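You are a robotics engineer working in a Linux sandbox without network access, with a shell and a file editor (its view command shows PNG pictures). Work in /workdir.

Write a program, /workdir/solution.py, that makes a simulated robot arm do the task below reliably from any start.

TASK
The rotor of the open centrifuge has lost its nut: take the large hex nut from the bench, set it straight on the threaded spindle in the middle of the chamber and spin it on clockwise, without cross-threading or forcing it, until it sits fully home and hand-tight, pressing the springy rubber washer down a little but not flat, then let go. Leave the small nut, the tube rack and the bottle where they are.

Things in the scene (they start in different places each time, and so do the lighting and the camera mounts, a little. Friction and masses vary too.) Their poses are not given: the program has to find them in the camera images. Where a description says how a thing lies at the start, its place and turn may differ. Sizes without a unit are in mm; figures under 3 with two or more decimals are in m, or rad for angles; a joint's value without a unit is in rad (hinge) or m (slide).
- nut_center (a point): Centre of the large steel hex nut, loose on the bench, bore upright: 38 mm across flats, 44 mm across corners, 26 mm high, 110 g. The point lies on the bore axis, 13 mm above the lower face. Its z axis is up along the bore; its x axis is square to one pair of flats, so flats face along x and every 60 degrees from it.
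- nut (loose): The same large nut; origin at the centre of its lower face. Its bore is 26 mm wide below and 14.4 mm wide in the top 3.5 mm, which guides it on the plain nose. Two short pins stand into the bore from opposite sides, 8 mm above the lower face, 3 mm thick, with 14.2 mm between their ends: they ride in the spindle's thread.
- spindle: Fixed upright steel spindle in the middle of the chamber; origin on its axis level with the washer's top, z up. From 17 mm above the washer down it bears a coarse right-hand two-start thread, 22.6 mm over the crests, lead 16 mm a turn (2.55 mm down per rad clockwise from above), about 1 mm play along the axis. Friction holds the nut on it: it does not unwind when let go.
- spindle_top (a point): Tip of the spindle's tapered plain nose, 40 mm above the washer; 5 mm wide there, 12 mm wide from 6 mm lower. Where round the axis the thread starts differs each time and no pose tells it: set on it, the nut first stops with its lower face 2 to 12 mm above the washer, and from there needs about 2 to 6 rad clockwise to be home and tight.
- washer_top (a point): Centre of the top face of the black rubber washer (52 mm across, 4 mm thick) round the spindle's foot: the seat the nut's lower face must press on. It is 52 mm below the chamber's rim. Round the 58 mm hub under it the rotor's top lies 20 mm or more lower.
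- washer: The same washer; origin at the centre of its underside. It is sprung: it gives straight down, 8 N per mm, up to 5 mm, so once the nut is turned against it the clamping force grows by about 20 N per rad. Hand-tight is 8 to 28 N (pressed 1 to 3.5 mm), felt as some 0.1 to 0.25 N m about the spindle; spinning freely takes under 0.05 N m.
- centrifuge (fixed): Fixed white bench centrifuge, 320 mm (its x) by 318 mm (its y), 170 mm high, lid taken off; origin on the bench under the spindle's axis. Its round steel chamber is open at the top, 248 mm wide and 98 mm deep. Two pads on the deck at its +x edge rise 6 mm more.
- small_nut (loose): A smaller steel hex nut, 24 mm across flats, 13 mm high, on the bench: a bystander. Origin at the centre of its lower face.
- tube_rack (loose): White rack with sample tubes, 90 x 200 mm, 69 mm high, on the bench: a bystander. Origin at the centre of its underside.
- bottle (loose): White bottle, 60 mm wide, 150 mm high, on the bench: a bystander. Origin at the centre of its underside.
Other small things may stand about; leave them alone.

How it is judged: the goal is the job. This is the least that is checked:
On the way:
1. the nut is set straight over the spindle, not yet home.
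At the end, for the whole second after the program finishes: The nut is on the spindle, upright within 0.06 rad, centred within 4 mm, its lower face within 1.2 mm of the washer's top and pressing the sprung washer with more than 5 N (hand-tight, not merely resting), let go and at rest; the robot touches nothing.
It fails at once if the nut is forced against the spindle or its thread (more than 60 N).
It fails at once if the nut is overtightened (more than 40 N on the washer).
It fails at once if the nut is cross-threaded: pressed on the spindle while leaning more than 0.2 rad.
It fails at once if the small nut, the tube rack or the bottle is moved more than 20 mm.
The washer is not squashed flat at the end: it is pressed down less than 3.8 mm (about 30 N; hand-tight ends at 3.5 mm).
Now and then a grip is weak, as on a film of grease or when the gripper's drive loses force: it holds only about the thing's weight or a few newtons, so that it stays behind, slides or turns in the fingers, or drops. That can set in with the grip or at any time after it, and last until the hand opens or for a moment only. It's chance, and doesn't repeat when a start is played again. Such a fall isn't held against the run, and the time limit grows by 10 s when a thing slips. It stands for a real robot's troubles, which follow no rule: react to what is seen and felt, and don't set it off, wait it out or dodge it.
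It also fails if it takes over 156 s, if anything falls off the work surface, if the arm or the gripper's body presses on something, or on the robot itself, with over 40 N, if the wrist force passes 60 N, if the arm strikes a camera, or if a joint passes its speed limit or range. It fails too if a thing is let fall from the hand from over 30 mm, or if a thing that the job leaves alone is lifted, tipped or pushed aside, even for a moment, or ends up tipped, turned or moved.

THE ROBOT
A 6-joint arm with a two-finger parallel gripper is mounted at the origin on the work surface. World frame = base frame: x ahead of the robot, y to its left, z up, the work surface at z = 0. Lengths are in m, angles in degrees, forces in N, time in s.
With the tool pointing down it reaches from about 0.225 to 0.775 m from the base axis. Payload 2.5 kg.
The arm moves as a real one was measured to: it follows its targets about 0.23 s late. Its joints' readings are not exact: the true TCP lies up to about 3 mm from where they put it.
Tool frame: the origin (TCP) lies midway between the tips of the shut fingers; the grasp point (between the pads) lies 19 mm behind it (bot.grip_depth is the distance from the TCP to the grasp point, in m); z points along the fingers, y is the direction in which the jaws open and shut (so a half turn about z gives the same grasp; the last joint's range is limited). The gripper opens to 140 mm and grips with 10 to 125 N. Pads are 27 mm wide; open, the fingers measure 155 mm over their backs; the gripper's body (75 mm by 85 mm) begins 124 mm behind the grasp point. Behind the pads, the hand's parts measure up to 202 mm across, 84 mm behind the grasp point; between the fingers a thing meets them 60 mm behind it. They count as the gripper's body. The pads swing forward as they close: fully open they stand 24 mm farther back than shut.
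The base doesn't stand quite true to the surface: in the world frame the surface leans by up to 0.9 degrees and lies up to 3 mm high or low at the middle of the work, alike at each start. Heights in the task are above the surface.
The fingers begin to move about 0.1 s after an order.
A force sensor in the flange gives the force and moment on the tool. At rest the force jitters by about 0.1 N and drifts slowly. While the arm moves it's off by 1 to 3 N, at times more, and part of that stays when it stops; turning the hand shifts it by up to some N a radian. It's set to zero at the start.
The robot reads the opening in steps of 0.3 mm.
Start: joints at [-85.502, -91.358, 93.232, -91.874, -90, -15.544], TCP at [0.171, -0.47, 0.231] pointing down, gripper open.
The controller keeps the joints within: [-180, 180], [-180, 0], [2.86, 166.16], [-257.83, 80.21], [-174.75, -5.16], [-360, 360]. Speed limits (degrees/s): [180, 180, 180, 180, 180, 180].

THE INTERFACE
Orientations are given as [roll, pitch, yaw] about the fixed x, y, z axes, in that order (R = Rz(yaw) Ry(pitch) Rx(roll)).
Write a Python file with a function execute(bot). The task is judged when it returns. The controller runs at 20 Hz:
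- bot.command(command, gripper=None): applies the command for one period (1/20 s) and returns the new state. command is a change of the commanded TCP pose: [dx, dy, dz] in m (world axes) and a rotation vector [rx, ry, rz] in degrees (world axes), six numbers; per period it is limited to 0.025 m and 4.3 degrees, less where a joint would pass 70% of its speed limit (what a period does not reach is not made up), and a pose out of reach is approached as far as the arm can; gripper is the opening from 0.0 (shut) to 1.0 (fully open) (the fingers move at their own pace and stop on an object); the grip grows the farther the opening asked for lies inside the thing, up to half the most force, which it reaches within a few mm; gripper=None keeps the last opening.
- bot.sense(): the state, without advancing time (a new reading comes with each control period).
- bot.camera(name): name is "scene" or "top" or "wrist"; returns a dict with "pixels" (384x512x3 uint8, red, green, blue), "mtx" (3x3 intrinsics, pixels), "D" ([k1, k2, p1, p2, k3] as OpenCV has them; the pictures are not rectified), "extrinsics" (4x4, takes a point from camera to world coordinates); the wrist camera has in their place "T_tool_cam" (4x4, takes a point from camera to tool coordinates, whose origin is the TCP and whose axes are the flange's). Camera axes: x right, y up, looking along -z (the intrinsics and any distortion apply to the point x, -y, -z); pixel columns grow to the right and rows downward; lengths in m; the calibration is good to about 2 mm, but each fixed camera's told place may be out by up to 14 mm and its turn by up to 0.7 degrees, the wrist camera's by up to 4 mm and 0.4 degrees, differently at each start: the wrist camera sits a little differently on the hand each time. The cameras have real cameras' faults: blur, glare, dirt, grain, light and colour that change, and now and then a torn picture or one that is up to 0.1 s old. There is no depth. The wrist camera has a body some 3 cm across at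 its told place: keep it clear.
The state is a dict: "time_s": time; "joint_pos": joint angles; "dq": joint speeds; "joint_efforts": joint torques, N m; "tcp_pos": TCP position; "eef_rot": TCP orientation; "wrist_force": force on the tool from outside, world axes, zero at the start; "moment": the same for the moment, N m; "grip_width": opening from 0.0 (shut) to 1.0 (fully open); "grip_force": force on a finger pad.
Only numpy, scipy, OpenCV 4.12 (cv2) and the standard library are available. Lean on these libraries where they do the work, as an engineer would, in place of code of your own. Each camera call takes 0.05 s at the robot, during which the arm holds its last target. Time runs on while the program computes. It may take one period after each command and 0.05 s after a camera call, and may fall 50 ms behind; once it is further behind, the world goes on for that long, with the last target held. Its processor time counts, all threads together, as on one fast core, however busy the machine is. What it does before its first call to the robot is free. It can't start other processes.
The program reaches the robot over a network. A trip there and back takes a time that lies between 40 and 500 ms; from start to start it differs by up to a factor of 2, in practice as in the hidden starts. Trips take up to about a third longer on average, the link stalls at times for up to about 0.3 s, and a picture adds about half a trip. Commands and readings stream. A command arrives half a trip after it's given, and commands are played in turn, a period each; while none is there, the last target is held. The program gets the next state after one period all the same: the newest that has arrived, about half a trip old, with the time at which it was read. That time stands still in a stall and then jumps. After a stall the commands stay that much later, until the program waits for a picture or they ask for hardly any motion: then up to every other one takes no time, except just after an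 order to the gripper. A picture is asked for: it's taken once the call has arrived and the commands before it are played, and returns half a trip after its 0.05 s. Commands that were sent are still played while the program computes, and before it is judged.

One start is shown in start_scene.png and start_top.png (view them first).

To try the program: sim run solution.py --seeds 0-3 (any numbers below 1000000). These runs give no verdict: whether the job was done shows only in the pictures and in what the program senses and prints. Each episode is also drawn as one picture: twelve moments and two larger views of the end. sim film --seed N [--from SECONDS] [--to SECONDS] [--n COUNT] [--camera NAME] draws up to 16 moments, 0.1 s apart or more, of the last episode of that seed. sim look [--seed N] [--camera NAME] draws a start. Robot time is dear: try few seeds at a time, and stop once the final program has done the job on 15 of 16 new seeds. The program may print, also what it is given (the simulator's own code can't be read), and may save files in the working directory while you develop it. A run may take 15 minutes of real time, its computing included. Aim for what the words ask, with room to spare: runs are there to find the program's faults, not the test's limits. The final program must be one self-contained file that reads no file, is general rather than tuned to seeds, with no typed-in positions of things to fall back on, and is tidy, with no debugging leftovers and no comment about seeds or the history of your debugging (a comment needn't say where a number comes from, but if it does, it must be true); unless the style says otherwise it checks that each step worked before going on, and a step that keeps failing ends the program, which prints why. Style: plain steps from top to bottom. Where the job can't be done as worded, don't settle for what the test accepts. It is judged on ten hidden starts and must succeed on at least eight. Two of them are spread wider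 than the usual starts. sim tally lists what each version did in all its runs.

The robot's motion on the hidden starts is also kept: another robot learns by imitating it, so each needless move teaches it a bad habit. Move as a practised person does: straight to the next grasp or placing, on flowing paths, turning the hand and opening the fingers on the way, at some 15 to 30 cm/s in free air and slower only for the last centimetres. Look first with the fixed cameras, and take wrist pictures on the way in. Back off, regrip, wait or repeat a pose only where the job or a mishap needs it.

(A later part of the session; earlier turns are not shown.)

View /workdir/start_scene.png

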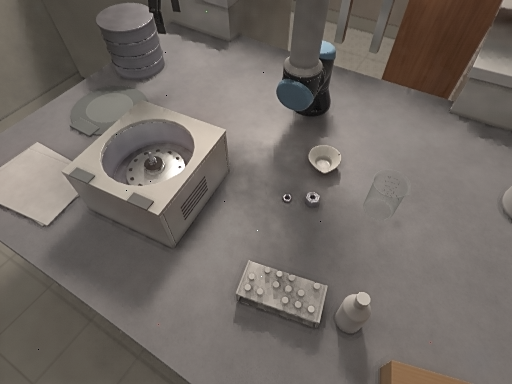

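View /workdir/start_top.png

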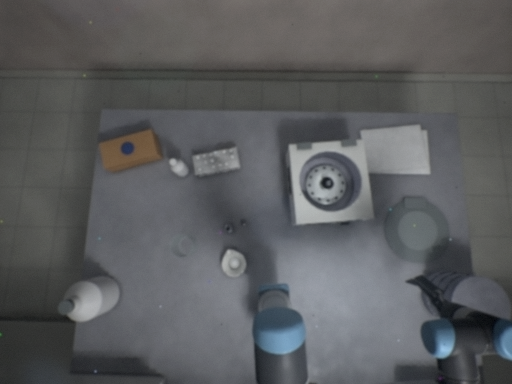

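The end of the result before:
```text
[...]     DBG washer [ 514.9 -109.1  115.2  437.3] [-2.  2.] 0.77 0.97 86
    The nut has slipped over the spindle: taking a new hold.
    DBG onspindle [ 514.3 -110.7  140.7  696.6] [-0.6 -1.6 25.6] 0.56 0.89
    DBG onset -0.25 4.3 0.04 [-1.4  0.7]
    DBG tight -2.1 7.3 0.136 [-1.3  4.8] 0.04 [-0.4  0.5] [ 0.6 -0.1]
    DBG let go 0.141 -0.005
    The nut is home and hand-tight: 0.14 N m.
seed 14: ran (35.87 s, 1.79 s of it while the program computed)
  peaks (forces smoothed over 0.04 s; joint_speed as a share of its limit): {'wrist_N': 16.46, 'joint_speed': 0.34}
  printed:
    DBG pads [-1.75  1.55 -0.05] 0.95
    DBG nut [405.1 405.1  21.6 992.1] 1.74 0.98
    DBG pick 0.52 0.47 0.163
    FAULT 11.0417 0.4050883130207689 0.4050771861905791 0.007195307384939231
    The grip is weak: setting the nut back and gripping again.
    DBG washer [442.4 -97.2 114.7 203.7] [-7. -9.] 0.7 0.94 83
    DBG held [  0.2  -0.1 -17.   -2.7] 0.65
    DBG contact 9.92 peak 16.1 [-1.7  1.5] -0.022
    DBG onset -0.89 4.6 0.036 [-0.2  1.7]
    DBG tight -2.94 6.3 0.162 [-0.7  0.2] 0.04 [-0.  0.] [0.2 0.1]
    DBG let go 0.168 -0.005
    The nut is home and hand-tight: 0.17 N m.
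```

```bash
cd /workdir; cp solution.py dbg_solution.py; sed -i "/print('DBG/d" solution.py; cat solution.py; awk 'length>120{print FILENAME": "FNR}' solution.py
```

```text
"""Take the large hex nut from the bench and spin it hand-tight onto the centrifuge's spindle.

Units are m, rad, N and s. The hand always points down, so its pose is [x, y, z, yaw].
"""
from types import SimpleNamespace

import cv2
import numpy as np
from scipy.ndimage import map_coordinates
from scipy.optimize import least_squares
from scipy.spatial.transform import Rotation

# The things
NUT_FLATS, NUT_BORE, NUT_HEIGHT, SMALL_NUT_FLATS = 0.038, 0.0144, 0.026, 0.024
DECK_SIZE, DECK_HEIGHT, CHAMBER_RADIUS = (0.320, 0.318), 0.170, 0.124
WASHER_RADIUS, WASHER_HEIGHT, WASHER_RATE = 0.026, 0.118, 8000.0
HOLE_RING, HOLE_RADIUS, HOLE_DEPTH = 0.069, 0.0065, 0.022     # the rotor's 12 holes; depth below the washer's top
LEAD, PLAY = 0.016 / (2 * np.pi), 0.0014                      # descent per rad; axial play, as the hand feels it
RACK_SIZE, RACK_PLATE_HEIGHT = (0.090, 0.200), 0.060
BOTTLE_RADIUS, BOTTLE_HEIGHT, CAP_RADIUS = 0.030, 0.150, 0.013

# The robot
PERIOD = 0.05
REACH_CENTRE, REACH_HALF = np.array([0.5, 0.0]), np.array([0.42, 0.68])    # the area that is searched
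FULL_OPENING, LOOK_OPENING, PICK_OPENING, GRIP_OPENING = 0.140, 0.070, 0.054, 0.036
TRAVEL_HEIGHT, SEARCH_HEIGHT, LOOK_GAP = 0.205, 0.29, 0.08
GRIP_DEPTH = 0.017          # how far the fingertips reach down past the nut's top
TRAVEL_SPEED, TURN_RATE = 0.27, 1.2
ARM_STIFFNESS = 13000.0     # how the arm yields to a vertical push, N/m
START_YAW = 0.3             # from this yaw or more, the last joint has over a full turn to go clockwise

# The screwing
CREEP_SPEED, FLOAT = 0.0025, 0.00025    # down onto the thread; then the pins ride this far above its flank
SQUEEZE = 0.00225                       # washer compression aimed for, the middle of hand-tight
TORQUE_LOW, TORQUE_AIM, TORQUE_HIGH, TORQUE_RATE = 0.105, 0.15, 0.21, 0.16    # N m, and N m per rad
THREAD_HEIGHT, HOME_HEIGHT = 0.0155, 0.004    # by the camera's measure, thread and washer are met below these
ATTEMPTS = 4


class Failure(Exception):
    """A step that cannot be made to work."""


def heading(angle):
    return np.array([np.cos(angle), np.sin(angle)])


def turned(points, angle):
    """Points (2 or 3 columns) turned about z."""
    size = np.shape(points)[-1]
    return points @ Rotation.from_rotvec([0, 0, angle]).as_matrix()[:size, :size].T


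# ---------------------------------------------------------------- outlines: (points, outward normals)

def circle(radius, count=72):
    normals = heading(np.arange(count) * 2 * np.pi / count).T
    return radius * normals, normals


def polygon(distances, half_sides, yaw, count):
    points, normals = [], []
    for k, (distance, half) in enumerate(zip(distances, half_sides)):
        angle = yaw + 2 * np.pi * k / len(distances)
        points.append(turned(np.c_[np.full(count, distance), np.linspace(-half, half, count)], angle))
        normals.append(np.tile(heading(angle), (count, 1)))
    return np.vstack(points), np.vstack(normals)


def rectangle(size, yaw):
    a, b = np.array(size) / 2
    return polygon([a, b, a, b], [b, a, b, a], yaw, 50)


def hexagon(flats, yaw=0.0):
    return polygon([flats / 2] * 6, [flats / 4] * 6, yaw, 12)


def rotor_holes(yaw=0.0):
    """The holes' outlines, without the side towards the spindle, which is cut off."""
    points, normals = circle(HOLE_RADIUS, 16)
    keep = normals[:, 0] > -0.5
    angles = yaw + np.arange(12) * np.pi / 6
    return (np.vstack([turned(points[keep] + [HOLE_RING, 0], a) for a in angles]),
            np.vstack([turned(normals[keep], a) for a in angles]))


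def edges(outline, z=0.0, dark_inside=False):
    """A level outline as rows of [point, tangent, polarity], seen from above."""
    points, normals = outline
    ones = np.ones(len(points))
    return np.c_[points, z * ones, -normals[:, 1], normals[:, 0], 0 * ones, dark_inside * ones]


def pad_edges(opening):
    """The edges of the two pads that the wrist camera sees, in the tool frame."""
    half_width, thickness, rounding, link = 0.0129, 0.0068, 0.0003, 0.1
    tip = link * (np.sqrt(1 - (opening / 2 / link - 0.049) ** 2) - 1)
    rows = []
    for side in (1, -1):
        inner, outer = side * (opening / 2 + rounding), side * (opening / 2 + rounding + thickness)
        for start, end, count in (([half_width, inner, tip], [half_width, outer, tip], 10),
                                  ([half_width, inner, tip], [-half_width, inner, tip], 20),
                                  ([half_width, outer, tip], [half_width, outer, tip - 0.04], 15),
                                  ([-half_width, inner, tip], [-half_width, inner, tip - 0.04], 15)):
            span = np.subtract(end, start)
            rows += [[*(start + u * span), *(span / np.linalg.norm(span)), 0] for u in np.linspace(0.12, 0.88, count)]
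    return np.array(rows)


# ---------------------------------------------------------------- pictures

class View:
    """A picture and the pose of its camera (camera to world, or to tool)."""

    def __init__(self, picture, pose):
        self.picture, self.pose = picture, pose
        self.log_gray = np.log(picture["pixels"].astype(np.float32).mean(2) + 12)

    def project(self, points):
        local = (points - self.pose[:3, 3]) @ self.pose[:3, :3]
        x, y = -local[..., 0] / local[..., 2], local[..., 1] / local[..., 2]
        k1, k2, p1, p2, k3 = self.picture["D"]
        matrix, r2 = self.picture["mtx"], x * x + y * y
        radial = 1 + r2 * (k1 + r2 * (k2 + r2 * k3))
        return np.stack([matrix[0, 0] * (x * radial + 2 * p1 * x * y + p2 * (r2 + 2 * x * x)) + matrix[0, 2],
                         matrix[1, 1] * (y * radial + 2 * p2 * x * y + p1 * (r2 + 2 * y * y)) + matrix[1, 2]], -1)

    def edge_pixels(self, model, pose):
        """Where a model's edges fall in the picture, and their normals there."""
        points = turned(model[:, :3], pose[3]) + pose[:3]
        pixels = self.project(points)
        along = self.project(points + 1e-4 * turned(model[:, 3:6], pose[3])) - pixels
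        return pixels, np.c_[-along[:, 1], along[:, 0]] / np.linalg.norm(along, axis=1, keepdims=True)

    def best_shift(self, model, pose, shifts):
        """The pose, moved by that one of the shifts at which the model lies best on edges."""
        gx, gy = edge_field(self.log_gray, 0.8)
        normals = self.edge_pixels(model, pose)[1]
        pixels = self.project(turned(model[:, :3], pose[3]) + pose[:3] + shifts[:, None]).astype(np.float32)
        across = sum(cv2.remap(g, pixels, None, cv2.INTER_LINEAR) * n for g, n in zip((gx, gy), normals.T))
        return pose + np.r_[shifts[np.argmax((across ** 2).mean(1))], 0]

    def fit(self, model, guess, spread):
        """Refine a model's pose [x, y, z, yaw]. Returns it and the share of the model found on edges."""
        light = cv2.GaussianBlur(((self.picture["pixels"] / np.float32(255)) ** 2.2).mean(2), (0, 0), 0.6)
        pose, polarity = guess, model[:, 6:]
        for reach in (2.5, 2.0, 1.5, 1.5):
            pixels, normals = self.edge_pixels(model, pose)
            offsets = np.arange(-reach, reach + 0.01, 0.125)
            probes = pixels[:, None] + np.arange(-reach - 0.5, reach + 0.51, 0.125)[:, None] * normals[:, None]
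            profile = map_coordinates(light, [probes[..., 1], probes[..., 0]], order=1, mode="nearest")
            slope = (profile[:, 8:] - profile[:, :-8]) * 116 / (profile.mean(1, keepdims=True) + 1e-4) ** 0.55
            slope = np.where(polarity == 0, np.abs(slope), slope)    # in gray levels per pixel
            peak, strength = slope.argmax(1), slope.max(1)
            found = (peak > 0) & (peak < len(offsets) - 1) & (strength > 1.5)
            crest = np.clip(slope - 0.7 * strength[:, None], 0, None) * (np.abs(offsets - offsets[peak, None]) < 1.01)
            targets = pixels + ((crest * offsets).sum(1) / (crest.sum(1) + 1e-9))[:, None] * normals
            weights = found * np.abs(strength) / (np.abs(strength) + 5) / 0.3

            def misfit(p):
                return ((self.project(turned(model[:, :3], p[3]) + p[:3]) - targets) * normals).sum(1)

            pose = least_squares(lambda p: np.r_[weights * misfit(p), (p - guess) / spread], pose,
                                 loss="cauchy", x_scale=spread, max_nfev=8).x
        return pose, np.mean(found & (np.abs(misfit(pose)) < 0.6))


def edge_field(gray, blur):
    """The gradient, scaled so that every edge well above the grain has a length near 1."""
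    gray = cv2.GaussianBlur(gray, (0, 0), blur)
    gx, gy = cv2.Sobel(gray, -1, 1, 0), cv2.Sobel(gray, -1, 0, 1)
    size = np.hypot(gx, gy)
    scale = np.hypot(size, 3 * np.median(size) + 0.02)
    return gx / scale, gy / scale


class Plan:
    """A view resampled onto a level plane, where outlines have their true size and shape."""

    def __init__(self, view, z, cell, centre=REACH_CENTRE, half=REACH_HALF):
        self.cell = cell
        self.xy = np.stack(np.meshgrid(*[np.arange(c - h, c + h, cell) for c, h in
                                         zip(centre[:2], np.broadcast_to(half, 2))]), -1)
        pixels = view.project(np.dstack([self.xy, np.full(self.xy.shape[:2], z)])).astype(np.float32)
        gray = cv2.remap(view.log_gray, pixels, None, cv2.INTER_CUBIC, borderMode=cv2.BORDER_REPLICATE)
        self.gx, self.gy = edge_field(gray, 1.0)

    def _correlate(self, fields, points, weights):
        radius = int(np.abs(points).max() / self.cell) + 2
        columns, rows = np.round(points / self.cell).astype(int).T + radius
        score = 0
        for field, weight in zip(fields, weights):
            kernel = np.zeros((2 * radius + 1,) * 2, np.float32)
            np.add.at(kernel, (rows, columns), weight / len(points))
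            score = score + cv2.filter2D(field, -1, kernel, borderType=cv2.BORDER_CONSTANT)
        return score

    def dark(self, outline):
        """For every place, from -1 to 1: is the outline there, darker inside than outside?"""
        return self._correlate((self.gx, self.gy), outline[0], outline[1].T)

    def edged(self, outline):
        """The same, whichever side is darker."""
        nx, ny = outline[1].T
        return self._correlate((self.gx ** 2 - self.gy ** 2, 2 * self.gx * self.gy), outline[0],
                               (nx ** 2 - ny ** 2, 2 * nx * ny))

    def best(self, scores, yaws=(0.0,), allowed=True):
        """The best place in a stack of score maps, one for each yaw."""
        scores = np.reshape(scores, (len(yaws), *self.gx.shape)) * allowed
        k, row, column = np.unravel_index(np.argmax(scores), scores.shape)
        return SimpleNamespace(xy=self.xy[row, column], yaw=yaws[k], score=scores[k, row, column])


# ---------------------------------------------------------------- the bench, from the fixed cameras

def box_distance(points, box, size):
    outside = np.abs(turned(points - box.xy, -box.yaw)) - np.array(size) / 2
    return np.linalg.norm(np.maximum(outside, 0), axis=-1) + np.minimum(outside.max(-1), 0)


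def distance(points, thing):
    return np.linalg.norm(points - thing.xy, axis=-1)


def square_yaw(nut, near):
    """The nearest yaw at which the jaws are square to two flats of a nut."""
    return near + (nut.yaw - near) % (np.pi / 3) - np.pi / 6


def find_centrifuge(view, *area):
    plan, yaws = Plan(view, DECK_HEIGHT, 0.004, *area), np.radians(np.arange(-45, 45, 3))
    chamber = plan.dark(circle(CHAMBER_RADIUS, 200))
    return plan.best([2 * chamber - plan.dark(rectangle(DECK_SIZE, yaw)) for yaw in yaws], yaws)


class Bench:
    """Where the things stand, to a centimetre or two."""

    def __init__(self, scene, top):
        from_top = find_centrifuge(top)
        self.centrifuge = find_centrifuge(scene, from_top.xy, 0.3) if from_top.score > 1.7 else find_centrifuge(scene)
        self.seen = max(from_top.score, self.centrifuge.score) > 1.7
        agree = distance(from_top.xy, self.centrifuge) < 0.06
        self.spindle = np.mean([from_top.xy, self.centrifuge.xy], 0) if agree else self.centrifuge.xy

        plan, yaws = Plan(scene, RACK_PLATE_HEIGHT, 0.004), np.radians(np.arange(0, 180, 5))
        self.rack = plan.best([-plan.dark(rectangle(RACK_SIZE, yaw)) for yaw in yaws], yaws,
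                              box_distance(plan.xy, self.centrifuge, DECK_SIZE) > 0.03)

        plan = Plan(scene, BOTTLE_HEIGHT, 0.0025)
        body = sum(Plan(scene, z, 0.0025).edged(circle(BOTTLE_RADIUS)) for z in (0.0, 0.1))
        self.bottle = plan.best(body - plan.dark(circle(CAP_RADIUS)), allowed=self.is_open(plan.xy, 0.025))

        # Edges of any kind from above stand for things that are not known by name.
        self.overhead = Plan(top, 0.03, 0.004)
        self.overhead_shift = from_top.xy - self.centrifuge.xy if agree else 0
        self.find_nuts(scene)

    def is_open(self, points, margin):
        return np.minimum(box_distance(points, self.centrifuge, DECK_SIZE),
                          box_distance(points, self.rack, RACK_SIZE)) > margin

    def find_nuts(self, scene):
        """The likely places of the large nut, best first, and the place of the small one."""
        plan, yaws = Plan(scene, NUT_HEIGHT, 0.0015), np.radians(np.arange(0, 60, 10))
        bore = plan.dark(circle(NUT_BORE / 2, 36))
        large = np.array([plan.edged(hexagon(NUT_FLATS, yaw)) for yaw in yaws])
        small = np.max([plan.edged(hexagon(SMALL_NUT_FLATS, yaw)) for yaw in yaws], 0)
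        scores = bore + large - 0.5 * np.maximum(small, 0)
        allowed = self.is_open(plan.xy, 0.012) & (np.linalg.norm(plan.xy, axis=-1) > 0.22)
        self.nuts = []
        for _ in range(3):
            self.nuts.append(plan.best(scores, yaws, allowed))
            self.nuts[-1].top = NUT_HEIGHT
            allowed = allowed & (distance(plan.xy, self.nuts[-1]) > 0.03)
            if len(self.nuts) == 1:
                self.small_nut = plan.best(bore + small, allowed=allowed)

    def shift(self, offset):
        """Correct the scene camera's places by the offset that the wrist camera found."""
        for thing in (self.centrifuge, self.rack, self.bottle, self.small_nut):
            thing.xy = thing.xy + offset
        self.overhead_shift = self.overhead_shift - offset
        self.spindle = (self.spindle + self.centrifuge.xy) / 2

    def tall_clearance(self, points):
        return np.minimum(box_distance(points, self.centrifuge, DECK_SIZE),
                          distance(points, self.bottle) - BOTTLE_RADIUS)

    def hand_clearance(self, xy, yaw):
        """The least gap round the hand when it stands over a nut on the bench."""
        def outline(*size):
            return xy + rectangle(size, yaw)[0]

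        pads, links = outline(0.027, PICK_OPENING + 0.015), outline(0.036, 0.115)
        return min(self.tall_clearance(np.vstack([outline(0.04, 0.164), outline(0.08, 0.09)])).min(),
                   box_distance(links, self.rack, RACK_SIZE).min(),
                   distance(pads, self.small_nut).min() - 0.014)

    def clutter(self, xy, yaw):
< truncated lines 303-530 >
... pose, np.array([0.01, 0.01, 0.01, 0.1]))
    return pose[:3] if quality > 0.55 else None


# ---------------------------------------------------------------- the nut on the spindle

def beyond(value, band):
    """The part of a number or a vector that lies outside a dead band."""
    size = np.linalg.norm(value)
    return value * max(0.0, size - band) / max(size, 1e-9)


class Seat:
    """Places the held nut on the spindle's axis. Heights are of its lower face above the washer."""

    def __init__(self, washer, held):
        self.washer, self.axis = washer, washer[:2].copy()
        self.offset = held[:2] * [1, -1]    # from the TCP to the nut at yaw 0
        self.home_z = washer[2] + held[2]

    def pose(self, height, yaw):
        return np.r_[self.axis - turned(self.offset, yaw), self.home_z + height, yaw]

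    def give_way(self, load):
        """Yield to a sideways push, which comes from an error in the axis or in the offset."""
        step = np.clip(beyond(load.side, 1.5), -10, 10) * 9e-5 * PERIOD
        self.axis += step
        self.offset -= turned(step, -load.yaw)


# ---------------------------------------------------------------- the steps

def survey(arm):
    for _ in range(ATTEMPTS):
        bench = Bench(arm.fixed_view("scene"), arm.fixed_view("top"))
        if bench.seen:
            return bench
    raise Failure("the fixed cameras do not show the centrifuge")


def reach(arm, bench, goal):
    """Move the empty hand to a pose, over whatever is tall on the way, opening the fingers."""
    here, legs = arm.target, []
    line = np.linspace(here[:2], goal[:2], 30)
    if here[2] < 0.09 or (here[2] < TRAVEL_HEIGHT and bench.tall_clearance(here[:2]) < 0):
        here = np.r_[here[:2], 0.09 if here[2] < 0.09 else TRAVEL_HEIGHT, here[3]]
        legs.append((here, 0.15))
    if np.linalg.norm(line[-1] - line[0]) > 0.04 and bench.tall_clearance(line).min() < 0.125:
        if here[2] < TRAVEL_HEIGHT:
            legs.append((np.r_[bench.gate(here, goal), here[3]], 0.2))
        legs.append((np.r_[bench.gate(goal, here), goal[3]], TRAVEL_SPEED))
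    arm.move(*legs, (goal, 0.2), opening=LOOK_OPENING, blend=0.7)
    arm.touching = arm.twisting = False


def look_closely(arm, bench, guess, yaw):
    """Go over a place where the nut may be, and find it exactly."""
    reach(arm, bench, bench.lookout(guess.xy, guess.top, yaw))
    for _ in range(2):
        nut = locate_nut(arm.wrist_views()[0], guess.xy, guess.top)
        if nut and arm.camera_shift is not None:
            break
    return nut


def find_nut(arm, bench):
    """Find the nut where the scene camera shows it, or else from high up."""
    guess = bench.nuts[0]
    nut = look_closely(arm, bench, guess, bench.grasp_yaw(guess, START_YAW))
    if nut and distance(nut.xy, guess) < 0.035:
        bench.shift(nut.xy - guess.xy)
    return nut or search(arm, bench, [candidate.xy for candidate in bench.nuts])


def find_lost_nut(arm, bench, lost_at):
    """Find the nut after it has stayed behind or dropped."""
    if bench.tall_clearance(lost_at) > 0:
        nut = look_closely(arm, bench, SimpleNamespace(xy=lost_at, top=NUT_HEIGHT), arm.target[3])
        if nut:
            return nut
    return search(arm, bench, [lost_at])


def search(arm, bench, places):
    """Look from high up for an upright nut on the bench, the deck or the rotor."""
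    def all_places():
        yield from places
        bench.find_nuts(arm.fixed_view("scene"))
        yield from [candidate.xy for candidate in bench.nuts[:2]]

    for place in all_places():
        reach(arm, bench, np.r_[place * np.clip(0.7 / np.linalg.norm(place), 0, 1), SEARCH_HEIGHT, arm.target[3]])
        view = arm.wrist_views()[0]
        for level, near, extent in ((0.0, place, 0.3), (DECK_HEIGHT, bench.spindle, 0.22),
                                    (WASHER_HEIGHT - HOLE_DEPTH, bench.spindle, 0.11)):
            guess = locate_nut(view, near, level + NUT_HEIGHT, extent)
            nut = guess and look_closely(arm, bench, guess, bench.grasp_yaw(guess, arm.target[3]))
            if nut:
                return nut
    raise Failure("the large nut is nowhere to be seen standing upright")


def close_on_nut(arm):
    """Close the fingers. True if they hold the nut by two flats."""
    arm.touching = arm.twisting = True
    arm.wait(2.0, arm.grips_firmly, GRIP_OPENING)
    return arm.grips_firmly()


def open_fingers(arm, opening):
    if not arm.wait(2.0, lambda: arm.width() > opening - 0.002, opening):
        raise Failure("the fingers do not open")


def pick(arm, bench, nut):
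    yaw = bench.grasp_yaw(nut, arm.target[3])
    arm.tare()
    arm.move((np.r_[nut.xy, nut.top + 0.055, yaw], 0.15), (np.r_[nut.xy, nut.top + 0.005, yaw], 0.17),
             (np.r_[nut.xy, nut.top - GRIP_DEPTH, yaw], 0.07), opening=PICK_OPENING, blend=0.4)
    arm.wait(0.3)
    if close_on_nut(arm) and arm.load().up < 20:
        return True
    open_fingers(arm, PICK_OPENING)
    return False


def carry(arm, bench):
    """Lift the nut and take it over the spindle. Returns None, or the place where it was lost."""
    low, yaw = arm.target, max(arm.target[3], START_YAW)
    over = np.r_[bench.spindle, TRAVEL_HEIGHT, yaw]
    lifted = np.r_[low[:2], max(low[2] + 0.03, 0.095 if low[2] < 0.05 else TRAVEL_HEIGHT), low[3]]

    def slipping():
        return not arm.holds() or (arm.target[2] < low[2] + 0.013 and not arm.grips_firmly())

    for _ in range(ATTEMPTS):
        if arm.move((lifted, 0.2), (np.r_[bench.gate(lifted, over), low[3]], 0.22), (over, TRAVEL_SPEED),
                    blend=0.7, stop=slipping):
            arm.touching = arm.twisting = False
            return None
        if not arm.holds():
            return arm.pose[:2]
        print("The grip is weak: setting the nut back and gripping again.")
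        arm.move((low, 0.1), blend=0.2)
        open_fingers(arm, PICK_OPENING)
        close_on_nut(arm)
    raise Failure("the grip stays weak")


def look_at_spindle(arm, bench):
    """Find the washer and the held nut in one picture. The nut's place is None if it is gone."""
    for _ in range(ATTEMPTS):
        view, tool_view = arm.wrist_views()
        washer = locate_washer(view, tool_view, bench.spindle)
        held = locate_held_nut(tool_view) if arm.holds() else None
        if washer is not None and (held is not None or not arm.holds()):
            return washer, held
    raise Failure("the spindle is not seen" if washer is None else "the nut does not sit square in the fingers")


def lower_over_nose(arm, bench):
    """Slip the nut over the spindle's plain nose. Returns the washer, and a seat unless the nut is gone."""
    for _ in range(ATTEMPTS):
        washer, held = look_at_spindle(arm, bench)
        if held is None:
            return washer, None
        seat, yaw, firm = Seat(washer, held), arm.target[3], arm.grips_firmly()
        legs = [(seat.pose(0.05, yaw), 0.12), (seat.pose(0.03, yaw), 0.06)]
        legs = [leg for leg in legs if leg[0][2] < arm.target[2]] + [(seat.pose(THREAD_HEIGHT, yaw), 0.03)]
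        arm.tare()
        if arm.move(*legs, blend=0.3, stop=lambda: not (arm.grips_firmly() if firm else arm.holds())):
            return washer, seat
        print("The grip has weakened: looking at the nut again.")
    raise Failure("the grip keeps weakening over the spindle")


def set_on_thread(arm, seat):
    """Lower the nut slowly until it rests on the thread. False if it has left or slid in the fingers."""
    height, yaw = arm.target[2] - seat.home_z, arm.target[3]
    arm.touching = arm.twisting = True
    for _ in range(2 * ATTEMPTS):
        load = arm.load(2)
        # A rub on the nose pushes sideways as much as up; the thread pushes mostly up.
        while load.up - 0.8 * np.linalg.norm(load.side) < 1.9 and load.up < 10 and load.torque < 0.07:
            if height < -0.005 or not arm.holds():
                return False
            height -= CREEP_SPEED * PERIOD * (1.0 if np.linalg.norm(load.side) < 4 else 0.5)
            seat.give_way(load)
            arm.step(seat.pose(height, yaw))
            load = arm.load(2)
        height = load.z + 7e-5 * load.up - seat.home_z + FLOAT
        peak = arm.load(4)
        for _ in range(30):
            arm.step(seat.pose(height, yaw))
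            load = arm.load(4)
            peak = max(peak, load, key=lambda reading: reading.up)
            if load.up < 0.6 * peak.up:
                break
        if height > THREAD_HEIGHT or np.linalg.norm(peak.side) > 0.7 * peak.up + 1:
            # Caught off centre, above the thread: move with the push and go on down.
            seat.axis += 0.0008 * peak.side / max(np.linalg.norm(peak.side), 1)
        elif peak.torque > 0.015 and height > 0.005:
            # On the flank the push turns the nut clockwise. This is the thread's blunt start: turn back off it.
            yaw += 0.5
        else:
            return True
        arm.move((seat.pose(height, yaw), 0.03), blend=0.2)
        arm.wait(0.6, lambda: arm.load().up < 1)
    raise Failure("the nut does not go down onto the thread")


def spin_home(arm, seat, gently):
    """Turn the nut down the thread until it is hand-tight. False if the grip or the last joint gives out."""
    yaw = arm.target[3]
    last_yaw = arm.pose[3] - np.radians(355 - arm.state["joint_pos"][5])
    phase = arm.target[2] - seat.home_z - LEAD * yaw    # height = phase + LEAD * yaw
    first_yaw, ran_free, tight_yaw, lift, rate = yaw, False, None, 0.0, 0.0
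    for tick in range(round(25 / PERIOD)):
        load = arm.load(4)
        if not arm.grips_firmly() or load.yaw < last_yaw + 0.02:
            return False
        running = load.z - seat.home_z > HOME_HEIGHT
        unloaded = tight_yaw is None and abs(load.up) < 2 and abs(load.torque) < 0.04
        ran_free |= load.yaw < first_yaw - 0.15 and load.torque < 0.04 and load.up < 3.5
        arm.twisting = not (unloaded and ran_free)

        # Until the pins cross the thread's play, the hand feels the washer's whole force.
        if tight_yaw is None and ran_free and not running and load.up > 3.7 + min(0.4 * np.linalg.norm(load.side), 2):
            pressed = max(load.up / (0.88 * WASHER_RATE), (load.torque - 0.02) / TORQUE_RATE * LEAD)
            washer_top = load.z - seat.home_z + pressed
            tight_yaw = (washer_top - SQUEEZE - (phase + PLAY - FLOAT)) / LEAD

        # The goal is reckoned from the yaw at which the load was read, so late readings cause no overshoot.
        least, aim, most = load.yaw - (np.array([TORQUE_LOW, TORQUE_AIM, TORQUE_HIGH]) - load.torque) / TORQUE_RATE
        goal = aim if tight_yaw is None else max(most, np.clip(least, tight_yaw - 0.2, tight_yaw))
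        if goal > load.yaw - 0.06 and abs(load.yaw - yaw) < 0.04:
            return True

        top_rate = 0.25 if gently and tick < 25 else 1.1 if phase + LEAD * yaw > 0.001 else 0.65
        rate += np.clip(min(top_rate, 4 * max(0.0, yaw - max(goal, last_yaw))) - rate, -0.25, 0.12)
        yaw -= rate * PERIOD
        if tight_yaw is not None:
            lift = min(lift + 0.0011 * PERIOD, PLAY - FLOAT)    # hand the washer's force over to the thread
        elif (running or load.up < 0 or not ran_free) and tick > 8:
            phase += beyond(load.up, 2.0) / ARM_STIFFNESS * 0.7 * PERIOD
        seat.give_way(load)
        arm.step(seat.pose(phase + lift + LEAD * yaw, yaw))
    raise Failure("the nut does not come tight")


def let_go(arm):
    """Open the fingers. Returns the torque that they let go of, which no bias disturbs."""
    before = arm.load(4).torque
    open_fingers(arm, PICK_OPENING)
    arm.wait(0.2)
    return before - arm.load(4).torque


def regrip(arm, washer):
    """Take a new hold of the nut where it sits on the spindle. None if it is not there."""
    for _ in range(ATTEMPTS):
        open_fingers(arm, PICK_OPENING)
        arm.touching = arm.twisting = False
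        nut = locate_nut_on_spindle(arm.wrist_views()[0], washer)
        nut = nut or locate_nut_on_spindle(arm.wrist_views()[0], washer)
        if nut is None:
            return None
        turn_left = np.radians(355 - arm.state["joint_pos"][5])
        turn_needed = (nut.top - NUT_HEIGHT - washer[2] + 0.007) / LEAD + np.pi / 6
        yaw = square_yaw(nut, arm.target[3] + max(0.0, turn_needed - turn_left))
        z = max(nut.top - GRIP_DEPTH, washer[2] + 0.006)
        arm.move((np.r_[nut.xy, max(arm.target[2], z), yaw], 0.05), (np.r_[nut.xy, z, yaw], 0.06), blend=0.3)
        arm.wait(1.5, arm.arrived)
        arm.tare()
        if close_on_nut(arm):
            return Seat(np.r_[nut.xy, washer[2]], np.array([0, 0, z - nut.top + NUT_HEIGHT]))
    raise Failure("the fingers get no firm hold of the nut on the spindle")


def bring_nut_to_thread(arm, bench):
    """Fetch the nut and set it on the thread. Returns its seat, and whether it was gripped anew there."""
    nut = find_nut(arm, bench)
    for _ in range(ATTEMPTS):
        lost_at = carry(arm, bench) if pick(arm, bench, nut) else nut.xy
        if lost_at is None:
            washer, seat = lower_over_nose(arm, bench)
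            if seat and set_on_thread(arm, seat):
                return seat, False
            print("The nut has slipped over the spindle: taking a new hold.")
            seat, lost_at = regrip(arm, washer), washer[:2]
            if seat:
                return seat, True
        print("The nut is not in the fingers: looking for it.")
        nut = find_lost_nut(arm, bench, lost_at)
    raise Failure("the nut keeps slipping from the fingers")


def tighten(arm, seat, regripped):
    """Spin the nut on until it is home and hand-tight, and let go. Returns the torque it took."""
    for _ in range(2 * ATTEMPTS):
        stiff = spin_home(arm, seat, gently=regripped)
        home = arm.pose[2] - seat.home_z < HOME_HEIGHT
        if stiff and home:
            torque = let_go(arm)
            if torque > 0.08:
                return torque
        elif stiff and regripped:
            print("The nut binds before it is home: turning it back.")
            arm.move((seat.pose(arm.target[2] - seat.home_z + 0.6 * LEAD, arm.target[3] + 0.6), 0.03), blend=0.2)
            arm.wait(1.5, arm.arrived)
            if set_on_thread(arm, seat):
                continue
        print("The nut is not tight yet: taking a new hold.")
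        seat, regripped = regrip(arm, seat.washer), True
        if seat is None:
            raise Failure("the nut is not seen on the spindle")
    raise Failure("the nut does not come home and tight")


def execute(bot):
    arm = Arm(bot)
    try:
        bench = survey(arm)
        seat, regripped = bring_nut_to_thread(arm, bench)
        torque = tighten(arm, seat, regripped)
        arm.move((np.r_[arm.target[:2], TRAVEL_HEIGHT, arm.target[3]], 0.18))
        arm.wait(0.3)
        print(f"The nut is home and hand-tight: {torque:.2f} N m.")
    except Failure as reason:
        print(f"Stopped: {reason}.")
```

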